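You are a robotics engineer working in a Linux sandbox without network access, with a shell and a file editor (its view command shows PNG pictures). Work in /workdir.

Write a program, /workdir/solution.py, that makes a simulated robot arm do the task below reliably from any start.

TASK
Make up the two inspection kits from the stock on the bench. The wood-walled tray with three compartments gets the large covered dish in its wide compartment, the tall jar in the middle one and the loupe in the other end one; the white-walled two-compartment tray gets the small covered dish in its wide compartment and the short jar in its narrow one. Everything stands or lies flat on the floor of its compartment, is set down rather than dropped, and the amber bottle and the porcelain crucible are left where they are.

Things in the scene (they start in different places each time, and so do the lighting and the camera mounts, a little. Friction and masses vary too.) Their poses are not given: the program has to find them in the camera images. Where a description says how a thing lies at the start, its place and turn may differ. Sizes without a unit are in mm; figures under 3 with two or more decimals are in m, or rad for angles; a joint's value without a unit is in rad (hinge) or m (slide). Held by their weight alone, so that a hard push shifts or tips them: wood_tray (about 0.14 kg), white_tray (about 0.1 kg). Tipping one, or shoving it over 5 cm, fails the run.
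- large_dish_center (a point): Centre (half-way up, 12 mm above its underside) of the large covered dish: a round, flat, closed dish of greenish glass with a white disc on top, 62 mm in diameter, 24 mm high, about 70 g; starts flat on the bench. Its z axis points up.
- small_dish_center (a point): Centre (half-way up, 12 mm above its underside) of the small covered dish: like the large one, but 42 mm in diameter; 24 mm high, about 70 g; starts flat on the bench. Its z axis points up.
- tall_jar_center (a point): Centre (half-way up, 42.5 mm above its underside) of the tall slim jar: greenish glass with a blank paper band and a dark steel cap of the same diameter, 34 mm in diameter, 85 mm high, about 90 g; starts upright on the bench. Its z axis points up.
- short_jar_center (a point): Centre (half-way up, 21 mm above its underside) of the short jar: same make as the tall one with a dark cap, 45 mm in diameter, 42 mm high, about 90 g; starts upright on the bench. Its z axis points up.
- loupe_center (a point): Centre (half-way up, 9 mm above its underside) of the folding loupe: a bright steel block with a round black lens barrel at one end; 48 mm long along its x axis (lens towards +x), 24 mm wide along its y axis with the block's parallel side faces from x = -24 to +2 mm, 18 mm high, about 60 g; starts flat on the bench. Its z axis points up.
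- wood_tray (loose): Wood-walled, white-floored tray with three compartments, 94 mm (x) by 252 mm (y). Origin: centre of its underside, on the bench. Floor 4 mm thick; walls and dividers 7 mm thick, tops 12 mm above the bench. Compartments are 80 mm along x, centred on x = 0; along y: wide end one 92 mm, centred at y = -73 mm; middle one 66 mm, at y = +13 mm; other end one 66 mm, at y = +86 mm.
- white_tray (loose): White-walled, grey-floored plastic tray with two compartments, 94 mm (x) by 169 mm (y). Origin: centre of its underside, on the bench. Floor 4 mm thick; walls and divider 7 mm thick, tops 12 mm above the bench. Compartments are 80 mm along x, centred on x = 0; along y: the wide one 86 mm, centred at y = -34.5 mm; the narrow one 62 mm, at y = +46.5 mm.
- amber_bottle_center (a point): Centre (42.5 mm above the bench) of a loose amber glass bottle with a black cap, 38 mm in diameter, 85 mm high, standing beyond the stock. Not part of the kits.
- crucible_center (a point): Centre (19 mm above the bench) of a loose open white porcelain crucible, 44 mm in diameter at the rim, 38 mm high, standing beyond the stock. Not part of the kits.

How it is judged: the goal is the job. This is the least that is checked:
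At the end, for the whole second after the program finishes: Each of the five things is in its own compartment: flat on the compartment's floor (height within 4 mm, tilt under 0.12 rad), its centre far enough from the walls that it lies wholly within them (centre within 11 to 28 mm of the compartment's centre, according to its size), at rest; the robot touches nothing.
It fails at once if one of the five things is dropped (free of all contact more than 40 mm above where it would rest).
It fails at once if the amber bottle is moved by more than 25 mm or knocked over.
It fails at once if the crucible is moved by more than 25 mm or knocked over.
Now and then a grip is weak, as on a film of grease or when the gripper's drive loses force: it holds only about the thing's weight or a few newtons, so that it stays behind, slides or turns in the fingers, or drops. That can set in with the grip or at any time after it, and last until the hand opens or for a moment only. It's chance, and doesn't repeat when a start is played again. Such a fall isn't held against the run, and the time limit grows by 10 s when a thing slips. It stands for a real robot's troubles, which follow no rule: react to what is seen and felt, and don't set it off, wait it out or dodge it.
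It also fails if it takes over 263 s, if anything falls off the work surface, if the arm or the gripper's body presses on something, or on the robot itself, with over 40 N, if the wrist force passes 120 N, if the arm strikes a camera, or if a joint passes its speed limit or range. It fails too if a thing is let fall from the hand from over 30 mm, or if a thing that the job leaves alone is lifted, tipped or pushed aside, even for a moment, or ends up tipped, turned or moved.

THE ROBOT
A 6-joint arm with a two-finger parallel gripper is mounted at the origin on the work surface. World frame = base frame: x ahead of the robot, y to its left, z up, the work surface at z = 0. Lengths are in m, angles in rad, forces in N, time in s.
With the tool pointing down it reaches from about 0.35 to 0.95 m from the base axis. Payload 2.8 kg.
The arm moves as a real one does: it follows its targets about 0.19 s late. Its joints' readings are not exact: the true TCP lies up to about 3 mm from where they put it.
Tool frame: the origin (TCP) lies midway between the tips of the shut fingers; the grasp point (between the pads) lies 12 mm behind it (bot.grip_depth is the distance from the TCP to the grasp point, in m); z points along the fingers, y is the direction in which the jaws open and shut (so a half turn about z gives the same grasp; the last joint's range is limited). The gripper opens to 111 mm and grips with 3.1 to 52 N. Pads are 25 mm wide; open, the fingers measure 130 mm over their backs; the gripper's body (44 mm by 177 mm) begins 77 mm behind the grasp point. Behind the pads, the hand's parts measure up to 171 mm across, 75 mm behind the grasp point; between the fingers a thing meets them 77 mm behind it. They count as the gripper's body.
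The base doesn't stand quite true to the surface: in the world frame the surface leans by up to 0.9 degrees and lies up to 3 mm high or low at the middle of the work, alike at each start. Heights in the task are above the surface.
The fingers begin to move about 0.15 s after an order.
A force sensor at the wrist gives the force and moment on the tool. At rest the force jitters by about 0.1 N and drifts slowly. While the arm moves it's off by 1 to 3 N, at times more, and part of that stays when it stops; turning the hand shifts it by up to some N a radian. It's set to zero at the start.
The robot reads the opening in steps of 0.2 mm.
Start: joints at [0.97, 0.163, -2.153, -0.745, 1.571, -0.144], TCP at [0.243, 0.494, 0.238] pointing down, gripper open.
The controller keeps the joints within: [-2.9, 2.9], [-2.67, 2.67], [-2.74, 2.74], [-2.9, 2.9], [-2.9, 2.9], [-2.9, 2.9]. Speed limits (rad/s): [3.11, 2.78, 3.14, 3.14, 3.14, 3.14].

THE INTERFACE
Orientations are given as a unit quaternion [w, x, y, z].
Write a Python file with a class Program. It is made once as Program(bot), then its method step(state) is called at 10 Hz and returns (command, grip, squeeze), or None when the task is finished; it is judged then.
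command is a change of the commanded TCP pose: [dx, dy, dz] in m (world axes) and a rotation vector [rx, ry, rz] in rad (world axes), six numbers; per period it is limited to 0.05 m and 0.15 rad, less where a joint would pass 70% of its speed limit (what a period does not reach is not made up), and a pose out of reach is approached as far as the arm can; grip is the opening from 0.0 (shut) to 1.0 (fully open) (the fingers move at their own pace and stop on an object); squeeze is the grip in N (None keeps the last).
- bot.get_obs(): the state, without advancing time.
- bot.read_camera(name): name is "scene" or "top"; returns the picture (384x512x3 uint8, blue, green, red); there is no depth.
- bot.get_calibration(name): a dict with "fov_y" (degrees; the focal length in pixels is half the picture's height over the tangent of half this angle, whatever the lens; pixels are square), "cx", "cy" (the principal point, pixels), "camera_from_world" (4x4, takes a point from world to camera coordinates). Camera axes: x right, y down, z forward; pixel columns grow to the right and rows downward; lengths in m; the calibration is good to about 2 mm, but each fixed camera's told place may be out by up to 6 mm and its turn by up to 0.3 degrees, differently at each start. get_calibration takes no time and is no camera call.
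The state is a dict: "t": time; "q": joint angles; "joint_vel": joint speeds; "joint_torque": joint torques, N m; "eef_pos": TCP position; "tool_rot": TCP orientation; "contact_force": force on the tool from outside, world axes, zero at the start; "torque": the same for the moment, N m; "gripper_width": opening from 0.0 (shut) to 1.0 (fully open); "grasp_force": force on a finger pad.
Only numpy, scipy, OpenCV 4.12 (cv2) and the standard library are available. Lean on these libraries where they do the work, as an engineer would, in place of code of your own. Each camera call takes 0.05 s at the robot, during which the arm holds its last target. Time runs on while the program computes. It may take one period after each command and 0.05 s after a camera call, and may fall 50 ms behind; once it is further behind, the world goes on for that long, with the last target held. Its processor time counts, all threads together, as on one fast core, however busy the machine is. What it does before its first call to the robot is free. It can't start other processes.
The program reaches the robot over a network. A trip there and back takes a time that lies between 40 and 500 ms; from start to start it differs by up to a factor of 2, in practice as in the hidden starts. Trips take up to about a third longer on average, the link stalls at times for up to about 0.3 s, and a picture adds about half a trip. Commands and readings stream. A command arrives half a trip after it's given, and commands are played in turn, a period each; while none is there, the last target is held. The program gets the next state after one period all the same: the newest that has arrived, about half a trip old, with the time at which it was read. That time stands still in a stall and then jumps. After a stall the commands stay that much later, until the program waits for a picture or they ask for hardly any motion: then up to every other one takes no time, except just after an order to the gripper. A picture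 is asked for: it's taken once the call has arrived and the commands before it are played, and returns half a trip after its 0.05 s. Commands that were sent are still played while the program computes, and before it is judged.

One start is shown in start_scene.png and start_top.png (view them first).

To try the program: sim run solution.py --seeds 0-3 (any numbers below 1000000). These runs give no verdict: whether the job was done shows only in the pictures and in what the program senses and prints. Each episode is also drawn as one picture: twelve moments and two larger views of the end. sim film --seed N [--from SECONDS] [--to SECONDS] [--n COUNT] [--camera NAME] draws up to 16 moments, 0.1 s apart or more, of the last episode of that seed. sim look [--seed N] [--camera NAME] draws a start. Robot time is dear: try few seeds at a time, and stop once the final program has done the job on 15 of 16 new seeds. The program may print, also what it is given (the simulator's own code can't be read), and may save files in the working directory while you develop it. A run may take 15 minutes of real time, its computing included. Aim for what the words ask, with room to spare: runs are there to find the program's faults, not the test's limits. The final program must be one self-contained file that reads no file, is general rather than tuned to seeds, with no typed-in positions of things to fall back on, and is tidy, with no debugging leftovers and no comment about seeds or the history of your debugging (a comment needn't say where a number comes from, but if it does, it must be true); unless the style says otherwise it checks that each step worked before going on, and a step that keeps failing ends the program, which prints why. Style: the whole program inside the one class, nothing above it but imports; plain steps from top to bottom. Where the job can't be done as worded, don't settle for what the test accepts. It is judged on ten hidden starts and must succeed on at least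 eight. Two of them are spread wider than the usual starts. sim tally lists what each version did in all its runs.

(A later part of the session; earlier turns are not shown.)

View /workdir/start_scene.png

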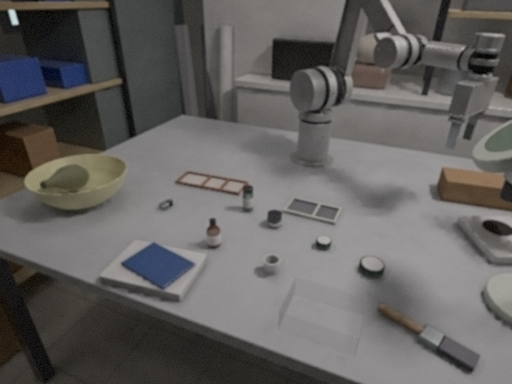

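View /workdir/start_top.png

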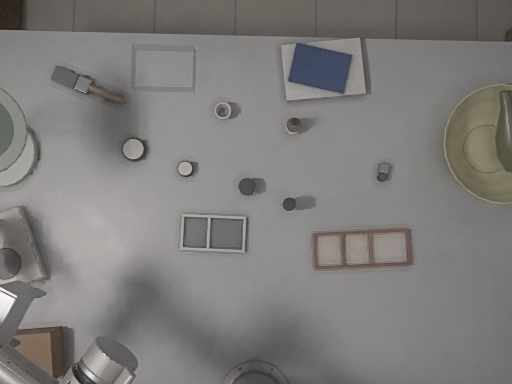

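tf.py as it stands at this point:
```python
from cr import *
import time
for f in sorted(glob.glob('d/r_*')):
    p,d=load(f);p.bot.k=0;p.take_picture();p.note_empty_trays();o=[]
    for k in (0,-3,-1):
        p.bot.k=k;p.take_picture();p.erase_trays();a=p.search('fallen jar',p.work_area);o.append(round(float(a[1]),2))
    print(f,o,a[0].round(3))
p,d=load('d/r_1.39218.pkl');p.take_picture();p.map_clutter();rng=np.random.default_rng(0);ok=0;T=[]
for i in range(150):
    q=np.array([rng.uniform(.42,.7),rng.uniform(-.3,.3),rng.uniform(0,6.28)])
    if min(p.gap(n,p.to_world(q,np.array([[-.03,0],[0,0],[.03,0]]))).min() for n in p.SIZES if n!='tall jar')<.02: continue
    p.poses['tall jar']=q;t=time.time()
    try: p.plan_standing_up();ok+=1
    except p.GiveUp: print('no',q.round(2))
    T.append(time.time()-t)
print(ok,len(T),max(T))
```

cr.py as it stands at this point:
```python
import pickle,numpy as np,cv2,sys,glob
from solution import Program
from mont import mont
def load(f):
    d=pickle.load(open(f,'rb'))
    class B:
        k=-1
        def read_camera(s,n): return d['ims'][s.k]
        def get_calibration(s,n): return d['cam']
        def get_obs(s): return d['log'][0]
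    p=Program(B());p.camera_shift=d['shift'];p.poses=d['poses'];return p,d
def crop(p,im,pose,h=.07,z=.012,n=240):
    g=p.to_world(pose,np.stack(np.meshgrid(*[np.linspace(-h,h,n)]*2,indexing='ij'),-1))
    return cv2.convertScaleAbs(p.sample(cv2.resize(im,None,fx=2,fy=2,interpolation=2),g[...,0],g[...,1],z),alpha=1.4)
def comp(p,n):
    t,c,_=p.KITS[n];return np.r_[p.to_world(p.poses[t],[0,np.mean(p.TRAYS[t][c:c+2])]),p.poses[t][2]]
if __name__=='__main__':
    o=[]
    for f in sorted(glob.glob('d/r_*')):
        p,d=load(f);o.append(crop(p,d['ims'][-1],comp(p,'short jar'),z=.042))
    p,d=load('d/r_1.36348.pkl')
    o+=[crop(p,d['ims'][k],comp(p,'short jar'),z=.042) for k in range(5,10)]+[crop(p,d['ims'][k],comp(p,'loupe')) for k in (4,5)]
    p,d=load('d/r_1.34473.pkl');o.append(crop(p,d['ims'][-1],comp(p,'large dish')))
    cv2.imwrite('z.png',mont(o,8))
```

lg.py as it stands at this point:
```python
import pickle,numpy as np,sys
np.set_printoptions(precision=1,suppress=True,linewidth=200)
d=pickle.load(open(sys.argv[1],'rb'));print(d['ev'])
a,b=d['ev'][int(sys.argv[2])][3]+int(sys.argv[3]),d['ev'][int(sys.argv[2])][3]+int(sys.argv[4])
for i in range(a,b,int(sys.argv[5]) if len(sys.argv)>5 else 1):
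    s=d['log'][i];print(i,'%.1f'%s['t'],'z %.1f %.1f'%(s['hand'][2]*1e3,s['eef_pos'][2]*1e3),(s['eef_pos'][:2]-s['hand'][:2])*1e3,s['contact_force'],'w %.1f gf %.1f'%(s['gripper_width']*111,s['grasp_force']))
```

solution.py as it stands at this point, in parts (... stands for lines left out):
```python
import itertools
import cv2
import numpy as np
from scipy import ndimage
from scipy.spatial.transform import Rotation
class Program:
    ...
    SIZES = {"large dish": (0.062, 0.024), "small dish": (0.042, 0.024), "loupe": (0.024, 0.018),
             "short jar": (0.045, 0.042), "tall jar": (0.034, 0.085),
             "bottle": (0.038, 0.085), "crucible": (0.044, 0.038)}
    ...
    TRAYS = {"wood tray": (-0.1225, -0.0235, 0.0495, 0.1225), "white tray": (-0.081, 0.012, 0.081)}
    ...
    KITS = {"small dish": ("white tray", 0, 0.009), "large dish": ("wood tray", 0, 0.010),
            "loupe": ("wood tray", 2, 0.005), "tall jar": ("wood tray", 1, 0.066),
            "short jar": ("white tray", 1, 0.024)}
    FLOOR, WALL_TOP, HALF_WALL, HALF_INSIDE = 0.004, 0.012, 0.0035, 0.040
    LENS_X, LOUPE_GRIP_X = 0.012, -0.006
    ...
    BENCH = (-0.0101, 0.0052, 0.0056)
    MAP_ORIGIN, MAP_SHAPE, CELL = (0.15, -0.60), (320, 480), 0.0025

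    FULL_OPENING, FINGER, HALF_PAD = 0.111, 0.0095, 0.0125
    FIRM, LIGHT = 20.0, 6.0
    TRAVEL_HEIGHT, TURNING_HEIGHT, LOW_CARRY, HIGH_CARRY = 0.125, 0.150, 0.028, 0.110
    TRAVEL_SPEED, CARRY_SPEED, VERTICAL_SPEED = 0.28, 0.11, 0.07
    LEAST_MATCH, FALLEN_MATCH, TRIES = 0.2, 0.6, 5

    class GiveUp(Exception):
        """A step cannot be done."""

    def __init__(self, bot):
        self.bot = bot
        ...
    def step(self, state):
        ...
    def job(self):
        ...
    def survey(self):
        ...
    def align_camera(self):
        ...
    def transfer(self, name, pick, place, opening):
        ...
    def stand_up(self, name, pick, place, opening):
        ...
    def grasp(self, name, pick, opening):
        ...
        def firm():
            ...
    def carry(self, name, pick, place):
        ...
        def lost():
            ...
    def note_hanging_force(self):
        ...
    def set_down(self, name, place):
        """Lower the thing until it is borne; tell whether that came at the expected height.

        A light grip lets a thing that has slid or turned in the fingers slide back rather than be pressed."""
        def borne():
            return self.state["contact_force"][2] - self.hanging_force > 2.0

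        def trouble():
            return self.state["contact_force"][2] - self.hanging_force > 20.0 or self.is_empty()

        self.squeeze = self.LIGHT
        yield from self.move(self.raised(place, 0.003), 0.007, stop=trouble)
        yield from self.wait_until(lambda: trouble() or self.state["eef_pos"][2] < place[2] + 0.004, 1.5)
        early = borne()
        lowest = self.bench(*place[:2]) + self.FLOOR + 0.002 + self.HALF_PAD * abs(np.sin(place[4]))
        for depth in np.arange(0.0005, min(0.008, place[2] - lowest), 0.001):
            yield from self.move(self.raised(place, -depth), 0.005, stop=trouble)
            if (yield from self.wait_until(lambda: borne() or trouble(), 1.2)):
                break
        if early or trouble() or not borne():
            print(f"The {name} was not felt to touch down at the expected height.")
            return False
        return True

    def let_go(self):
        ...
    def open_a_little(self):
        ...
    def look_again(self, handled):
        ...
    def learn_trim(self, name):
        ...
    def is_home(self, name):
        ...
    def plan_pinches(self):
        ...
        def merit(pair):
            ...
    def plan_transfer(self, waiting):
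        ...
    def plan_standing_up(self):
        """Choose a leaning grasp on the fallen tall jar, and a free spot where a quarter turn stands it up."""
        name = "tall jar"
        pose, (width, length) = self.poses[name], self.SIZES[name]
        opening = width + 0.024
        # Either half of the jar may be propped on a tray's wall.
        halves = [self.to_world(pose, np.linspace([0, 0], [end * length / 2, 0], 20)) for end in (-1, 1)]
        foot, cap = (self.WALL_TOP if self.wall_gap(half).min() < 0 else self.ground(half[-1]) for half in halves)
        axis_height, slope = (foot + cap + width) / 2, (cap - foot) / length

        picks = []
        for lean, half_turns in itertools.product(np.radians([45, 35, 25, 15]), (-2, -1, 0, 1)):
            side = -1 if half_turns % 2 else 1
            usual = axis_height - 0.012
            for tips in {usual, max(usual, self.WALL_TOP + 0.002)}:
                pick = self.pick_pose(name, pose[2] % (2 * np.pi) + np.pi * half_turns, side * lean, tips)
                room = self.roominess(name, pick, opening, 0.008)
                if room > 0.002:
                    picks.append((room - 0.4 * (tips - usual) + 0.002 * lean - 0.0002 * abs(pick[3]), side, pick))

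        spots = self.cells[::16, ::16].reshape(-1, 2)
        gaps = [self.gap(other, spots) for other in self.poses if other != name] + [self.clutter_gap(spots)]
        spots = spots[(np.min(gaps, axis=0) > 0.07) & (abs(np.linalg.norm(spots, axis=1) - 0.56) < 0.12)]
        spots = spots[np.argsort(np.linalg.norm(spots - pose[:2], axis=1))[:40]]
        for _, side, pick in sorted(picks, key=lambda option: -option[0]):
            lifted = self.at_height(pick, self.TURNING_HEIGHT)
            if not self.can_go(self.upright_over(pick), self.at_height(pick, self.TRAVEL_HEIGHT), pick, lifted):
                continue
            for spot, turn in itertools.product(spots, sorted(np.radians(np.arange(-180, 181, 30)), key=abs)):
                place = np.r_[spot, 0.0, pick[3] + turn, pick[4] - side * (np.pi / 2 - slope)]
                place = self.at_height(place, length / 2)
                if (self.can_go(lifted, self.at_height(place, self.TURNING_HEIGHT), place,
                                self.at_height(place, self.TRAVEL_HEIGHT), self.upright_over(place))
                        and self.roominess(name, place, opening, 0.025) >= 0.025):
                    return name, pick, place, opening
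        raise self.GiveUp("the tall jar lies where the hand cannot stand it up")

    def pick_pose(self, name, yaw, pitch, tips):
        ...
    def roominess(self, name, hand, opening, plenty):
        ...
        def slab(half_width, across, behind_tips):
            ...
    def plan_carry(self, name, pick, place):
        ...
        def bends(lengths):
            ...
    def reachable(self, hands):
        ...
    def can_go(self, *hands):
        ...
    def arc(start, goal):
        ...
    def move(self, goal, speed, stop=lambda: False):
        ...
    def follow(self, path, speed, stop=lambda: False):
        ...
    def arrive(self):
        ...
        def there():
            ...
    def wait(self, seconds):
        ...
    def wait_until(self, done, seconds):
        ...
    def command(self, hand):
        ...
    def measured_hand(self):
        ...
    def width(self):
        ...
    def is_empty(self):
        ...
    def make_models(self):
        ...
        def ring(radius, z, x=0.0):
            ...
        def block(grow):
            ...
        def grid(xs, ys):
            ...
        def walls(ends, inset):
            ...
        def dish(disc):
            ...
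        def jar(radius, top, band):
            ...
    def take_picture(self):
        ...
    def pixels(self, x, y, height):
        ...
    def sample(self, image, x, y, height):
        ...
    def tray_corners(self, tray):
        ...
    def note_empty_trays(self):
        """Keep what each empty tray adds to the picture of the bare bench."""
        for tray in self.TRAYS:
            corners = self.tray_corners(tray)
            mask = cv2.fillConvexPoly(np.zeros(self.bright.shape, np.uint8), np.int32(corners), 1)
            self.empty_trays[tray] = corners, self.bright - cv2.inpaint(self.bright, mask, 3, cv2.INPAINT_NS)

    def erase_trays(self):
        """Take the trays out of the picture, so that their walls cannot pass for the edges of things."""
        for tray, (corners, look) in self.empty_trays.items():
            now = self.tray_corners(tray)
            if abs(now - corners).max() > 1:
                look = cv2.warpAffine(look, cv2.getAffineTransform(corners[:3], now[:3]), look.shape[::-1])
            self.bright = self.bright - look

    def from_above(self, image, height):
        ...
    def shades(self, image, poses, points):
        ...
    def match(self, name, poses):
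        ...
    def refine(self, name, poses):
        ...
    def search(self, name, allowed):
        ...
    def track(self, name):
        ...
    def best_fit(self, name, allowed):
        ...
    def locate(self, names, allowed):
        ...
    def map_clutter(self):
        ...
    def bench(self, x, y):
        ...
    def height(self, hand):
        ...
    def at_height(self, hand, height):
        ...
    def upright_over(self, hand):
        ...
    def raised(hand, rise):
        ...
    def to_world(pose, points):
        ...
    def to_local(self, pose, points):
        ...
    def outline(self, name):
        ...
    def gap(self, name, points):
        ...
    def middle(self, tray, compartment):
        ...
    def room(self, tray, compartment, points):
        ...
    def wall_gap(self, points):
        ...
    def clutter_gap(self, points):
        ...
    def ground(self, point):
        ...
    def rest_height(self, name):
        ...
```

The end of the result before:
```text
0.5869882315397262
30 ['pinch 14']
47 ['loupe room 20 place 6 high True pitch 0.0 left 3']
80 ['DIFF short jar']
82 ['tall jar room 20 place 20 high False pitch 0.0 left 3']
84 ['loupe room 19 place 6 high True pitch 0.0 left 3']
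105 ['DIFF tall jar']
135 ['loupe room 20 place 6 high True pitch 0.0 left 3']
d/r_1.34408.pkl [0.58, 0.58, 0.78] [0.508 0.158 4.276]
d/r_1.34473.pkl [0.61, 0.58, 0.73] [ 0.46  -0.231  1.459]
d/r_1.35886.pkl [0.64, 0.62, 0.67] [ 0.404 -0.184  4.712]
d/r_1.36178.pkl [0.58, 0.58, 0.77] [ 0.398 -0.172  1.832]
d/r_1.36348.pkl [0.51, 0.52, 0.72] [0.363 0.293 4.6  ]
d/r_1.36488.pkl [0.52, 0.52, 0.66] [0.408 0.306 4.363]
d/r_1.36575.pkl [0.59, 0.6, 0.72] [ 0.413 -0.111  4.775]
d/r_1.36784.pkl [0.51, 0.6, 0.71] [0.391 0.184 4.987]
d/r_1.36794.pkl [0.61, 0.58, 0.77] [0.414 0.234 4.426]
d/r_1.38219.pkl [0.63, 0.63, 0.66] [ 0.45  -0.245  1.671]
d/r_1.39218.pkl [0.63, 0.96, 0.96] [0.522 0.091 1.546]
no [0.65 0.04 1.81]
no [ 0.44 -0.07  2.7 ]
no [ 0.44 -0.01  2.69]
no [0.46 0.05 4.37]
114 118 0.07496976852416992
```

```bash
cd /workdir; python3 - <<'E'
s=open('solution.py').read()
def rep(a,b):
    global s
    assert s.count(a)==1,a
    s=s.replace(a,b)
rep('''            self.empty_trays[tray] = corners, self.bright - cv2.inpaint(self.bright, mask, 3, cv2.INPAINT_NS)''','''            look = [image - cv2.inpaint(image, mask, 3, cv2.INPAINT_NS) for image in (self.bright, self.red)]
            self.empty_trays[tray] = corners, np.dstack(look)''')
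rep("self.bright = self.bright - look","self.bright, self.red = self.bright - look[..., 0], self.red - look[..., 1]")
rep("0.2, 0.6, 5","0.2, 0.75, 5")
open('solution.py','w').write(s)
E
python3 tf.py | head -11
sed -i "s/^PLANS=.*/PLANS=[{'tall jar':.15},{'tall jar':.06},{'tall jar':.04}]/" inj.txt; rm inj/*;  cat solution.py wrap.txt inj.txt > dbg_drop.py; for s in 10 11 12; do sim run dbg_drop.py --seeds $s | sed 's/(forces smoothed.*limit)//'; done
```

```text
d/r_1.34408.pkl [0.58, 0.58, 0.64] [0.508 0.158 4.276]
d/r_1.34473.pkl [0.61, 0.58, 0.62] [ 0.458 -0.231  1.484]
d/r_1.35886.pkl [0.64, 0.62, 0.65] [ 0.893 -0.24   1.945]
d/r_1.36178.pkl [0.58, 0.58, 0.66] [ 0.398 -0.172  1.832]
d/r_1.36348.pkl [0.51, 0.52, 0.64] [0.363 0.293 4.588]
d/r_1.36488.pkl [0.52, 0.52, 0.57] [0.408 0.307 4.363]
d/r_1.36575.pkl [0.59, 0.6, 0.6] [ 0.899 -0.239  2.145]
d/r_1.36784.pkl [0.51, 0.59, 0.61] [0.402 0.133 1.707]
d/r_1.36794.pkl [0.61, 0.58, 0.63] [0.414 0.234 4.426]
d/r_1.38219.pkl [0.63, 0.63, 0.65] [ 0.898 -0.241  2.108]
d/r_1.39218.pkl [0.63, 0.96, 0.96] [0.522 0.091 1.546]
seed 10: stopped at 44.53 s: the program stopped with an error, or used up its computing time (44.53 s, 1.84 s of it while the program computed)
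  peaks : {'wrist_N': 5.46, 'joint_speed': 0.29}
  printed:
    Traceback (most recent call last):
      File "/workdir/dbg_drop.py", line 803, in step
        r=super().step(st)
      File "/workdir/dbg_drop.py", line 64, in step
        return next(self.commands, None)
      File "/workdir/dbg_drop.py", line 83, in job
        yield from self.transfer(name, *plan)
      File "/workdir/dbg_drop.py", line 122, in transfer
        self.felt_floor[name] = yield from self.set_down(name, place)
                                ^^^^^^^^^^^^^^^^^^^^^^^^^^^^^^^^^^^^^
      File "/workdir/dbg_drop.py", line 811, in set_down
        s.note='F %.0f dz %.1f'%(max(l['contact_force'][2] for l in s.log[i:]),(s.state['eef_pos'][2]-a[1][2])*1e3)
                                                                                                      ~^^^
    IndexError: tuple index out of range
      t24 small dish off [197.4 426.5] m0.84  
seed 10 drawn, picture: /workdir/pics/film_17_10.png
1 run
seed 11: stopped at 49.29 s: the program stopped with an error, or used up its computing time (49.29 s, 1.87 s of it while the program computed)
  peaks : {'wrist_N': 5.69, 'joint_speed': 0.34}
  printed:
    Traceback (most recent call last):
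      File "/workdir/dbg_drop.py", line 803, in step
        r=super().step(st)
      File "/workdir/dbg_drop.py", line 64, in step
        return next(self.commands, None)
      File "/workdir/dbg_drop.py", line 83, in job
        yield from self.transfer(name, *plan)
      File "/workdir/dbg_drop.py", line 122, in transfer
        self.felt_floor[name] = yield from self.set_down(name, place)
                                ^^^^^^^^^^^^^^^^^^^^^^^^^^^^^^^^^^^^^
      File "/workdir/dbg_drop.py", line 811, in set_down
        s.note='F %.0f dz %.1f'%(max(l['contact_force'][2] for l in s.log[i:]),(s.state['eef_pos'][2]-a[1][2])*1e3)
                                                                                                      ~^^^
    IndexError: tuple index out of range
      t26 large dish off [  99.3 -165.8] m0.87  
seed 11 drawn, picture: /workdir/pics/film_18_11.png
1 run
seed 12: stopped at 44.07 s: the program stopped with an error, or used up its computing time (44.07 s, 1.79 s of it while the program computed)
  peaks : {'wrist_N': 6.23, 'joint_speed': 0.4}
  printed:
    Traceback (most recent call last):
      File "/workdir/dbg_drop.py", line 803, in step
        r=super().step(st)
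      File "/workdir/dbg_drop.py", line 64, in step
        return next(self.commands, None)
      File "/workdir/dbg_drop.py", line 83, in job
        yield from self.transfer(name, *plan)
      File "/workdir/dbg_drop.py", line 122, in transfer
        self.felt_floor[name] = yield from self.set_down(name, place)
                                ^^^^^^^^^^^^^^^^^^^^^^^^^^^^^^^^^^^^^
      File "/workdir/dbg_drop.py", line 811, in set_down
        s.note='F %.0f dz %.1f'%(max(l['contact_force'][2] for l in s.log[i:]),(s.state['eef_pos'][2]-a[1][2])*1e3)
                                                                                                      ~^^^
    IndexError: tuple index out of range
      t25 small dish off [ 193.2 -162.5] m0.84  
seed 12 drawn, picture: /workdir/pics/film_19_12.png
1 run
```

```bash
cd /workdir; sed -i 's/a\[1\]\[2\]/a[-1][2]/' wrap.txt; rm inj/*;  cat solution.py wrap.txt inj.txt > dbg_drop.py; for s in 10 11 12; do sim run dbg_drop.py --seeds $s | sed 's/(forces smoothed.*limit)//' | tee o.txt; grep -q Traceback o.txt && break; done
```

```text
seed 10: ran (166.9 s, 3.17 s of it while the program computed)
  peaks : {'wrist_N': 12.98, 'joint_speed': 0.29}
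  printed:
      t24 small dish off [197.4 426.5] m0.83  
      t50 small dish off [-0.5 -0.9] m0.81 F -0 dz -0.0 
    The grip on the large dish is weak.
      t78 large dish off [-0.4 -0.3] m0.88 F -0 dz 0.3 
      t100 loupe off [0.8 1.6] m0.67 F -0 dz 0.2 
      INJECT tall jar 0.15
    The tall jar slipped out of the hand.
      t116 tall jar off [  95.9 -112.1] m0.69  
    The tall jar was not felt to touch down at the expected height.
      t139 tall jar off [ 0.4 -1. ] m0.51 F 13 dz 3.9 
      t164 short jar off [ 1.  -1.4] m0.28 F 0 dz -0.0 
    Both kits are made up.
    d/r_1.39218.pkl shift [-2.2 -2.3]
seed 10 drawn, picture: /workdir/pics/film_20_10.png
1 run
seed 11: ran (213.79 s, 3.42 s of it while the program computed)
  peaks : {'wrist_N': 8.53, 'joint_speed': 0.5}
  printed:
    The grip on the large dish is weak.
      t28 large dish off [  99.9 -167.8] m0.88  
    The grip on the small dish is weak.
      t59 small dish off [ 3.  -1.8] m0.78 F 0 dz -0.1 
      t84 large dish off [-0.8  1.4] m0.89 F 0 dz 0.1 {'tall jar': 2.0}
      t108 loupe off [-3.   1.2] m0.77 F 0 dz 0.0 
      INJECT tall jar 0.06
    The tall jar slipped out of the hand.
    The tall jar has fallen over.
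      t130 tall jar off [119.   12.2] m0.61  
      t162 tall jar off [129.8  22.1] m0.60 F 1 dz -1.7 
      t185 tall jar off [-0.9 -0.4] m0.68 F 0 dz 0.0 
      t211 short jar off [ 1.7 -0.8] m0.28 F 0 dz 0.1 
    Both kits are made up.
    d/r_1.37519.pkl shift [ 3.9 -0.5]
seed 11 drawn, picture: /workdir/pics/film_21_11.png
1 run
seed 12: ran (117.84 s, 2.58 s of it while the program computed)
  peaks : {'wrist_N': 11.72, 'joint_speed': 0.4}
  printed:
      t25 small dish off [ 193.2 -162.5] m0.85  
    The grip on the small dish is weak.
      t50 small dish off [1.5 0.2] m0.72 F 0 dz 0.1 
      t76 large dish off [ 3.6 -0.3] m0.90 F 0 dz -0.1 
      t99 loupe off [ 1.9 -0.8] m0.73 F -0 dz 0.3 
      INJECT tall jar 0.04
    The tall jar slipped out of the hand.
    The tall jar has fallen over.
      t115 tall jar off [-24.2  12.4] m0.69  
    Stopped: the tall jar lies where the hand cannot stand it up
    d/r_1.35990.pkl shift [-1.3 -6.3]
seed 12 drawn, picture: /workdir/pics/film_22_12.png
1 run
```

```bash
cd /workdir; p=$(sim film --seed 11 --from 133 --to 160 --n 12 | grep -o '/workdir.*png'); cp $p z2.png; python3 - <<'E'
from cr import *
o=[]
p,d=load('d/r_1.35990.pkl');o+=[crop(p,d['ims'][-1],comp(p,'tall jar'),h=.1,n=400)];print(p.poses)
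p.bot.k=0;p.take_picture();p.note_empty_trays();p.bot.k=-1;p.take_picture();p.erase_trays();print(p.search('fallen jar',p.work_area))
p,d=load('d/r_1.37519.pkl');o+=[crop(p,d['ims'][k],comp(p,'tall jar'),h=.2,n=400) for k in(5,6,8)]
p.bot.k=0;p.take_picture();p.note_empty_trays();p.bot.k=5;p.take_picture();p.erase_trays();print(p.search('fallen jar',p.work_area))
cv2.imwrite('z.png',mont(o,4))
import glob
for f in ['d/r_1.35990.pkl','d/r_1.37519.pkl','d/r_1.39218.pkl']:
  d=pickle.load(open(f,'rb'))
  for e in d['ev']:
    if e[0]=='grasp':
      g=[round(l['grasp_force']) for l in d['log'][e[2]:e[3]]];i=np.argmax(np.array(g)>0)
      if len(g)-i>6:print(e[1],g[i:])
E
```

View /workdir/z.png

View /workdir/z2.png

```text
{'white tray': array([0.51567271, 0.11940645, 6.12478561]), 'wood tray': array([ 0.43242271, -0.13984355,  6.15228561]), 'crucible': array([ 0.71317271, -0.05059355,  0.        ]), 'large dish': array([ 0.42639429, -0.21296903, -0.34906585]), 'small dish': array([ 0.51173074,  0.08533836, -0.52359878]), 'loupe': array([ 0.44539796, -0.05557929, -0.08089969]), 'bottle': array([0.68342271, 0.01665645, 0.        ]), 'tall jar': array([ 0.41175  , -0.1115   ,  2.0943951]), 'short jar': array([0.61717271, 0.23015645, 0.        ])}
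(array([ 0.41175  , -0.1115   ,  2.0943951]), np.float32(0.9573578))
(array([0.5755    , 0.1555    , 6.09615238]), np.float32(0.9888028))
small dish [20, 20, 2, 2, 2, 2, 2, 2, 2, 0, 0, 0, 0, 0, 0, 0, 0, 0, 20, 20, 20]
large dish [20, 20, 8, 2, 2, 2, 2, 2, 2, 2, 2, 2, 0, 0, 0, 0, 0, 0, 0, 0, 0, 0, 20, 20, 20]
small dish [20, 17, 12, 12, 12, 12, 12, 12, 12, 12, 12, 0, 0, 0, 0, 0, 0, 0, 0, 0, 0, 20, 20, 20]
large dish [20, 16, 12, 12, 12, 12, 12, 12, 12, 12, 5, 0, 0, 0, 0, 0, 0, 0, 0, 0, 20, 20, 20]
```

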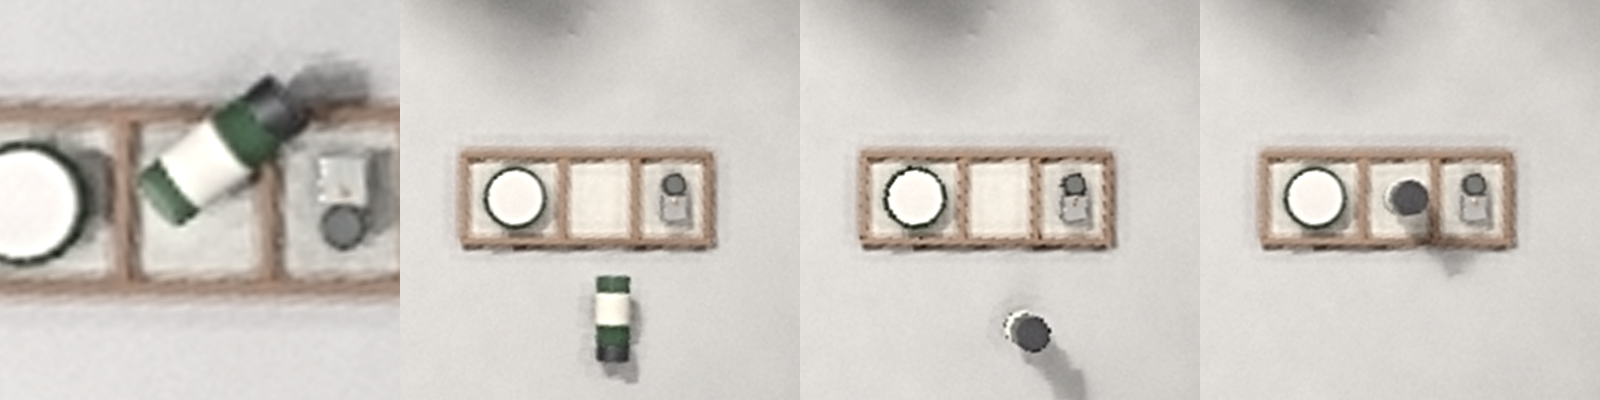

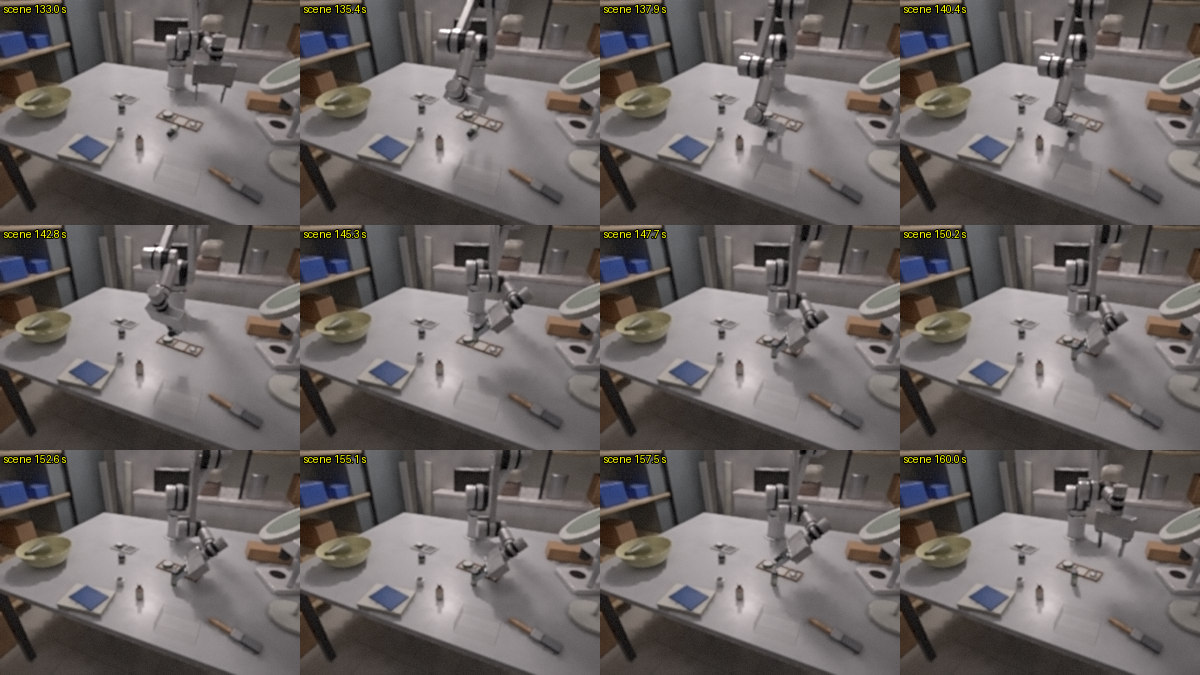

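```bash
cd /workdir; python3 - <<'E'
s=open('solution.py').read()
def rep(a,b):
    global s
    assert s.count(a)==1,a
    s=s.replace(a,b)
rep('''and a free spot where a quarter turn stands it up."""''','''and a free spot where a quarter turn stands it up.

        If the hand cannot lean towards the cap, the jar is only laid on such a spot, its cap away from the base."""''')
rep("[45, 35, 25, 15]","[45, 35, 25, 15, 0, -15]")
rep("opening = width + 0.024","opening = width + 0.018")
rep("+ 0.002 * lean -","+ 0.004 * lean -")
rep('''                place = np.r_[spot, 0.0, pick[3] + turn, pick[4] - side * (np.pi / 2 - slope)]
                place = self.at_height(place, length / 2)
''','''                if side * pick[4] > 0:
                    pitch, height = pick[4] - side * (np.pi / 2 - slope), length / 2
                elif np.cos(pose[2] + turn - np.arctan2(spot[1], spot[0])) > 0.5:
                    pitch, height = pick[4] + side * slope, self.height(pick) - axis_height + width / 2 + 0.002
                else:
                    continue
                place = self.at_height(np.r_[spot, 0.0, pick[3] + turn, pitch], height)
''')
rep("lowest = self.bench(*place[:2]) + self.FLOOR + 0.002","lowest = self.bench(*place[:2]) + self.ground(place[:2]) + 0.002")
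open('solution.py','w').write(s)
E
python3 tf.py | tail -4; python3 - <<'E'
from cr import *
p,d=load('d/r_1.35990.pkl');p.take_picture();p.map_clutter();r=p.plan_standing_up();print(r,p.roominess(r[0],r[1],r[3],.02))
E
sed -i "s/^PLANS=.*/PLANS=[{'tall jar':.04}]/" inj.txt;  cat solution.py wrap.txt inj.txt > dbg_drop.py; sim run dbg_drop.py --seeds 12-13 | sed 's/(forces smoothed.*limit)//'
```

```text
d/r_1.38219.pkl [0.63, 0.63, 0.65] [ 0.898 -0.241  2.108]
d/r_1.39218.pkl [0.63, 0.61, 0.61] [ 0.877 -0.242  1.209]
no [0.46 0.05 4.37]
122 123 0.0788428783416748
('tall jar', array([ 0.41175   , -0.1115    ,  0.01486153, -1.04719755,  0.        ]), array([ 0.55      , -0.16      ,  0.007213  , -2.61799388, -0.09411765]), 0.052000000000000005) 0.015995707196897118
seed 12: ran (233.28 s, 3.92 s of it while the program computed)
  peaks : {'wrist_N': 8.26, 'joint_speed': 0.41}
  printed:
      t25 small dish off [ 193.2 -162.5] m0.85  
      t49 small dish off [1.7 0.3] m0.72 F 0 dz 0.1 
      t84 large dish off [ 4.9 -0.1] m0.91 F 1 dz -5.7 
    The loupe was not felt to touch down at the expected height.
      t110 loupe off [ 0.9 -0.2] m0.74 F 1 dz -2.6 
      INJECT tall jar 0.04
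    The tall jar slipped out of the hand.
    The tall jar has fallen over.
      t127 tall jar off [-23.3  12.8] m0.69  
    The tall jar has fallen over.
      t160 tall jar off [122.5 -16.1] m0.69 F 1 dz -3.4 
      t187 tall jar off [118.4 -19.4] m0.66 F -0 dz 0.7 
      t210 tall jar off [1.6 0.5] m0.69 F 0 dz 0.2 
      t231 short jar off [2.5 0.1] m0.47 F 1 dz 0.0 
    Both kits are made up.
    d/r_1.35990.pkl shift [-1.3 -6.4]
seed 13: ran (268.07 s, 3.98 s of it while the program computed)
  peaks : {'wrist_N': 70.05, 'joint_speed': 0.59}
  printed:
    The grip on the small dish is weak.
      t24 small dish off [197.5  84.4] m0.86  
      t46 small dish off [0.4 0.2] m0.74 F -0 dz 0.2 
      t71 large dish off [ 1.5 -2.4] m0.88 F -0 dz -0.1 
      t94 loupe off [ 0.6 -1. ] m0.69 F 0 dz 0.2 
      INJECT tall jar 0.04
    The tall jar slipped out of the hand.
    The tall jar has fallen over.
      t111 tall jar off [-17.3  -0.1] m0.58  
      t142 tall jar off [-143.  -144.3] m0.57 F -1 dz -3.7 
    The tall jar was not felt to touch down at the expected height.
      t167 tall jar off [-0.5 -0.2] m0.55 F 14 dz 4.0 
      t189 short jar off [  4.4 -19.3] m0.32 F -0 dz 0.1 
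      t209 short jar off [ -3.8 -19.4] m0.24 F 3 dz 2.8 
      t228 short jar off [  1.5 -19.1] m0.29 F 5 dz 2.7 
      t247 short jar off [  1.1 -19.5] m0.31 F 3 dz 3.2 
      t266 short jar off [  1.2 -19.9] m0.26 F 4 dz 2.9 
    Stopped: the short jar is not in its compartment after 5 tries
    d/r_1.37931.pkl shift [-6.  -4.8]
seed 12 drawn, picture: /workdir/pics/film_24_12.png
seed 13 drawn, picture: /workdir/pics/film_24_13.png
2 run
```

```bash
cd /workdir; python3 - <<'E'
from cr import *
np.set_printoptions(precision=1,suppress=True,linewidth=200)
p,d=load('d/r_1.37931.pkl');o=[crop(p,d['ims'][k],comp(p,'short jar'),h=.08,n=320,z=.042) for k in range(-6,0)]
F=np.array([np.linalg.norm(l['contact_force']) for l in d['log']]);print(d['ev'],np.where(F>20)[0]);i=F.argmax()
for s in d['log'][i-24:i+12:2]:print('%.1f'%s['t'],s['hand']*1e3,s['eef_pos']*1e3,s['contact_force'],'w %.1f gf %.1f'%(s['gripper_width']*111,s['grasp_force']))
o+=[crop(p,d['ims'][k],comp(p,'tall jar'),h=.2,n=320) for k in (0,4,5,6,7)]
cv2.imwrite('z.png',mont(o,6))
E
python3 lg.py d/r_1.35990.pkl 4 -10 30 3;python3 lg.py d/r_1.35990.pkl 5 -130 8 5;python3 lg.py d/r_1.35990.pkl 7 -70 8 5
```

View /workdir/z.png

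```text
[('grasp', 'small dish', 0, 65), ('grasp', 'small dish', 89, 173), ('grasp', 'small dish', 221, 286), ('down', 'small dish', 356, 385), ('grasp', 'large dish', 431, 504), ('down', 'large dish', 588, 617), ('grasp', 'loupe', 677, 737), ('down', 'loupe', 819, 845), ('grasp', 'tall jar', 898, 967), ('grasp', 'tall jar', 1085, 1134), ('down', 'tall jar', 1203, 1282), ('grasp', 'tall jar', 1359, 1430), ('down', 'tall jar', 1510, 1554), ('grasp', 'short jar', 1604, 1664), ('down', 'short jar', 1738, 1771), ('grasp', 'short jar', 1815, 1876), ('down', 'short jar', 1929, 1958), ('grasp', 'short jar', 2002, 2063), ('down', 'short jar', 2114, 2143), ('grasp', 'short jar', 2187, 2247), ('down', 'short jar', 2298, 2326), ('grasp', 'short jar', 2371, 2431), ('down', 'short jar', 2482, 2511)] [1858 1859 1860 1861 1862 2044 2045 2046 2229 2230 2412 2413 2414]
192.2 [ 421.8  127.8  127.  -202.     0. ] [423.5 136.8 133. ] [ 1.6 -0.7 -0.8] w 69.0 gf 0.0
192.4 [ 421.8  127.8  125.7 -202.     0. ] [422.3 128.9 128.2] [-0.2 -0.5 -0.3] w 69.0 gf 0.0
192.6 [ 421.8  127.8  116.1 -202.     0. ] [421.9 128.2 127.5] [ 0.4 -0.   0.1] w 69.0 gf 0.0
192.8 [ 421.8  127.8   98.9 -202.     0. ] [421.8 127.9 127.2] [0.6 0.2 0.1] w 69.0 gf 0.0
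192.9 [ 421.8  127.8   78.3 -202.     0. ] [421.7 127.9 127.1] [ 0.5  0.4 -0. ] w 69.0 gf 0.0
193.2 [ 421.8  127.8   58.8 -202.     0. ] [421.9 127.8 119.6] [-0.6  0.4  0.4] w 69.0 gf 0.0
193.3 [ 421.8  127.8   45.  -202.     0. ] [420.8 127.6 114.7] [0.  0.1 0. ] w 69.0 gf 0.0
193.6 [ 421.8  127.8   40.  -202.     0. ] [423.  127.9 104.9] [0.5 1.9 0.8] w 69.0 gf 0.0
193.8 [ 421.8  127.8   37.9 -202.     0. ] [422.2 127.8  80.6] [ 0.6  0.  -0.6] w 69.0 gf 0.0
194.0 [ 421.8  127.8   34.6 -202.     0. ] [421.8 127.7  63.8] [ 0.4  0.3 -0.7] w 69.0 gf 0.0
194.2 [ 421.8  127.8   34.  -202.     0. ] [421.6 128.7  47.3] [-2.9  4.4 36.1] w 69.0 gf 18.2
194.4 [ 421.8  127.8   34.  -202.     0. ] [425.2 131.1  46. ] [-4.1  8.7 63.5] w 69.2 gf 31.8
194.6 [ 421.8  127.8   34.  -202.     0. ] [426.6 131.8  45.3] [-0.9 11.4 70.2] w 69.4 gf 35.1
194.8 [ 421.8  127.8   34.  -202.     0. ] [421.5 128.5  37. ] [-0.1  0.4 -0.2] w 69.4 gf 0.0
195.0 [ 421.8  127.8   34.  -202.     0. ] [419.3 128.   33.3] [0.2 0.3 0. ] w 69.0 gf 0.0
195.2 [ 421.8  127.8   34.  -202.     0. ] [420.1 127.8  33.5] [ 0.6  0.6 -0.2] w 69.0 gf 0.0
195.4 [ 421.8  127.8   34.  -202.     0. ] [421.5 127.8  33.9] [ 0.3  0.5 -0.3] w 69.0 gf 0.0
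195.6 [ 421.8  127.8   34.  -202.     0. ] [421.8 127.8  34. ] [0.3 1.  0. ] w 50.6 gf 0.3
[('grasp', 'small dish', 0, 75), ('grasp', 'large dish', 100, 169), ('grasp', 'small dish', 228, 302), ('down', 'small dish', 378, 409), ('grasp', 'large dish', 456, 524), ('down', 'large dish', 622, 741), ('grasp', 'loupe', 799, 871), ('down', 'loupe', 942, 1007), ('grasp', 'tall jar', 1058, 1124), ('grasp', 'tall jar', 1243, 1292), ('down', 'tall jar', 1369, 1448), ('grasp', 'tall jar', 1564, 1622), ('down', 'tall jar', 1695, 1728), ('grasp', 'tall jar', 1794, 1860), ('down', 'tall jar', 1926, 1962), ('grasp', 'short jar', 2010, 2072), ('down', 'short jar', 2134, 2171)]
514 55.2 z 8.9 8.8 [-0.1  0.1] [-0.6 -0.1  0.2] w 86.0 gf 0.0
517 55.5 z 8.9 8.9 [-0.   0.1] [-0.7  0.  -0. ] w 86.0 gf 0.0
520 55.8 z 8.9 9.0 [0.  0.1] [-0.6 -0.1  0.1] w 70.7 gf 0.0
523 56.1 z 8.9 9.0 [0.1 0.1] [-0.6  0.   0.2] w 61.5 gf 20.0
526 56.4 z 14.7 8.9 [-0.   0.1] [-0.7 -0.1  0.3] w 61.5 gf 20.0
529 56.7 z 27.3 8.9 [0.  0.1] [-0.6 -0.1  0.2] w 61.5 gf 20.0
532 57.0 z 36.2 9.5 [ 0.3 -0. ] [-0.6  0.1 -0.4] w 61.5 gf 20.0
535 57.4 z 36.9 27.3 [3.3 0. ] [ 0.6  0.  -0.6] w 61.5 gf 20.0
538 57.6 z 36.9 34.0 [ 1.1 -0. ] [-1.   0.7 -0.4] w 61.5 gf 20.0
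541 58.0 z 36.9 36.6 [ 0.1 -5.2] [-0.4 -0.1 -0.8] w 61.5 gf 20.0
544 58.2 z 37.0 36.5 [  1.2 -20.1] [-0.3  0.  -0.9] w 61.5 gf 20.0
547 58.5 z 37.2 36.4 [ 10.7 -42.1] [-0.3  0.3 -0.6] w 61.5 gf 20.0
550 58.8 z 37.5 35.8 [ 39.  -28.2] [-0.9  0.2 -0.9] w 61.5 gf 20.0
553 59.1 z 37.7 36.6 [65.6 22.3] [ 0.1 -0.1  0.5] w 61.5 gf 20.0
[('grasp', 'small dish', 0, 75), ('grasp', 'large dish', 100, 169), ('grasp', 'small dish', 228, 302), ('down', 'small dish', 378, 409), ('grasp', 'large dish', 456, 524), ('down', 'large dish', 622, 741), ('grasp', 'loupe', 799, 871), ('down', 'loupe', 942, 1007), ('grasp', 'tall jar', 1058, 1124), ('grasp', 'tall jar', 1243, 1292), ('down', 'tall jar', 1369, 1448), ('grasp', 'tall jar', 1564, 1622), ('down', 'tall jar', 1695, 1728), ('grasp', 'tall jar', 1794, 1860), ('down', 'tall jar', 1926, 1962), ('grasp', 'short jar', 2010, 2072), ('down', 'short jar', 2134, 2171)]
611 64.9 z 27.6 29.5 [-0.3  0.2] [-0.4  0.  -0.3] w 61.5 gf 20.0
616 65.4 z 26.4 28.2 [-0.1 -0. ] [-0.5 -0.  -0.8] w 61.5 gf 20.0
621 65.9 z 26.2 26.8 [-0.  -0.1] [-0.2  0.1 -0.1] w 61.5 gf 20.0
626 66.4 z 23.3 26.2 [-0. -0.] [-0.4  0.4 -0.5] w 61.5 gf 20.0
631 66.9 z 18.4 25.1 [0.1 0. ] [-1.1  0.3 -0.1] w 61.9 gf 6.0
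636 67.4 z 17.2 20.3 [0.  0.1] [-0.8  0.3 -0.2] w 61.9 gf 6.0
641 67.9 z 15.9 17.3 [0.1 0. ] [-0.2  0.6  0.6] w 61.7 gf 6.0
646 68.4 z 13.7 17.1 [0.1 0. ] [-0.3  0.2  0.7] w 61.7 gf 6.0
651 68.9 z 13.7 13.9 [0.1 0. ] [-0.3 -0.1  0.8] w 61.9 gf 6.0
656 69.4 z 13.7 13.7 [-0.  -0.1] [-0.3 -0.1 -0.2] w 61.9 gf 6.0
661 69.9 z 12.7 13.7 [-0.  -0.1] [-0.5  0.2 -0.2] w 61.9 gf 6.0
666 70.5 z 12.7 12.8 [-0.2  0.1] [-0.3 -0.2  0.1] w 61.9 gf 6.0
671 70.9 z 12.7 12.6 [ 0.2 -0.2] [-0.3 -0.  -0.7] w 61.9 gf 6.0
676 71.4 z 11.7 12.7 [ 0.2 -0.2] [-0.5 -0.  -0.7] w 61.9 gf 6.0
681 72.0 z 11.7 12.5 [ 0.4 -0.3] [-0.3 -0.1  0.3] w 61.9 gf 6.0
686 72.4 z 11.7 11.7 [-0.  -0.1] [-0.5  0.1  0.6] w 61.9 gf 6.0
691 73.0 z 10.7 11.6 [-0.  -0.1] [-0.6 -0.   0.4] w 61.9 gf 6.0
696 73.5 z 10.7 10.9 [-0.2  0. ] [-0.  -0.3  0.9] w 61.9 gf 6.0
701 73.9 z 10.7 10.6 [ 0.1 -0.2] [-0.6  0.4 -0.3] w 61.9 gf 6.0
706 74.4 z 9.7 10.7 [ 0.2 -0.2] [-0.7 -0.  -0.2] w 61.9 gf 6.0
711 74.9 z 9.7 10.8 [ 0.5 -0.5] [-0.  -0.1  1.1] w 61.9 gf 6.0
716 75.4 z 9.7 9.7 [ 0.  -0.1] [-0.4 -0.2  0.9] w 61.9 gf 6.0
721 76.0 z 8.7 9.7 [ 0.  -0.1] [-0.7  0.1  0.8] w 61.9 gf 6.0
726 76.2 z 8.7 9.7 [-0.  -0.1] [-0.5 -0.1  0.7] w 61.9 gf 6.0
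731 76.9 z 8.7 8.6 [ 0.2 -0.2] [-0.3  0.3 -0.2] w 61.9 gf 6.0
736 77.5 z 7.7 8.6 [ 0.1 -0.2] [-0.3 -0.  -0.3] w 61.9 gf 6.0
741 78.0 z 7.7 8.5 [ 0.4 -0.4] [-0.2 -0.1  1.4] w 61.9 gf 6.0
746 78.4 z 7.7 7.7 [0.1 0. ] [-0.4  0.  -0.1] w 61.9 gf 6.0
[('grasp', 'small dish', 0, 75), ('grasp', 'large dish', 100, 169), ('grasp', 'small dish', 228, 302), ('down', 'small dish', 378, 409), ('grasp', 'large dish', 456, 524), ('down', 'large dish', 622, 741), ('grasp', 'loupe', 799, 871), ('down', 'loupe', 942, 1007), ('grasp', 'tall jar', 1058, 1124), ('grasp', 'tall jar', 1243, 1292), ('down', 'tall jar', 1369, 1448), ('grasp', 'tall jar', 1564, 1622), ('down', 'tall jar', 1695, 1728), ('grasp', 'tall jar', 1794, 1860), ('down', 'tall jar', 1926, 1962), ('grasp', 'short jar', 2010, 2072), ('down', 'short jar', 2134, 2171)]
937 98.4 z 20.9 21.9 [-0.1  0. ] [-0.5  0.4 -0.5] w 23.9 gf 20.0
942 98.9 z 20.8 20.9 [-0.   0.2] [-0.4  0.1 -0.8] w 23.9 gf 20.0
947 99.3 z 16.9 20.8 [-0.1 -0.4] [-0.4  0.5 -0.7] w 23.9 gf 6.0
952 99.9 z 13.0 18.9 [ 0.2 -0.5] [-0.5  0.6  0.4] w 23.9 gf 6.0
957 100.4 z 12.9 14.1 [-0.2 -0.4] [-0.4 -0.1  1.1] w 23.9 gf 6.0
962 100.9 z 10.1 12.8 [-0.2 -0.4] [-0.5  0.3  0.3] w 23.9 gf 6.0
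967 101.4 z 9.4 11.2 [ 0.1 -0.5] [-0.4  0.4  0.4] w 23.9 gf 6.0
972 101.9 z 9.4 9.3 [-0.2 -0.4] [-0.6  0.1 -0.1] w 23.9 gf 6.0
977 102.4 z 9.1 9.3 [-0.1  0.2] [-0.3 -0.2 -0.4] w 23.9 gf 6.0
982 102.9 z 8.4 9.4 [-0.   0.3] [-0.6 -0.  -0.4] w 23.9 gf 6.0
987 103.4 z 8.4 8.2 [0.1 0.2] [-0.4  0.1 -0.6] w 23.9 gf 6.0
992 103.8 z 8.1 8.2 [0.1 0.2] [-0.7  0.2 -0.7] w 23.9 gf 6.0
997 104.4 z 7.4 8.5 [ 0.3 -0. ] [-0.4  0.2 -0.6] w 23.9 gf 6.0
1002 104.9 z 7.4 7.3 [-0.2  0.1] [-0.6 -0.1  0.9] w 23.9 gf 6.0
1007 105.4 z 7.4 7.3 [-0.2  0.1] [-0.7 -0.1  0.7] w 23.9 gf 6.0
1012 105.9 z 7.4 7.3 [-0.2  0.1] [-0.5  0.1  0.6] w 23.9 gf 6.0
```

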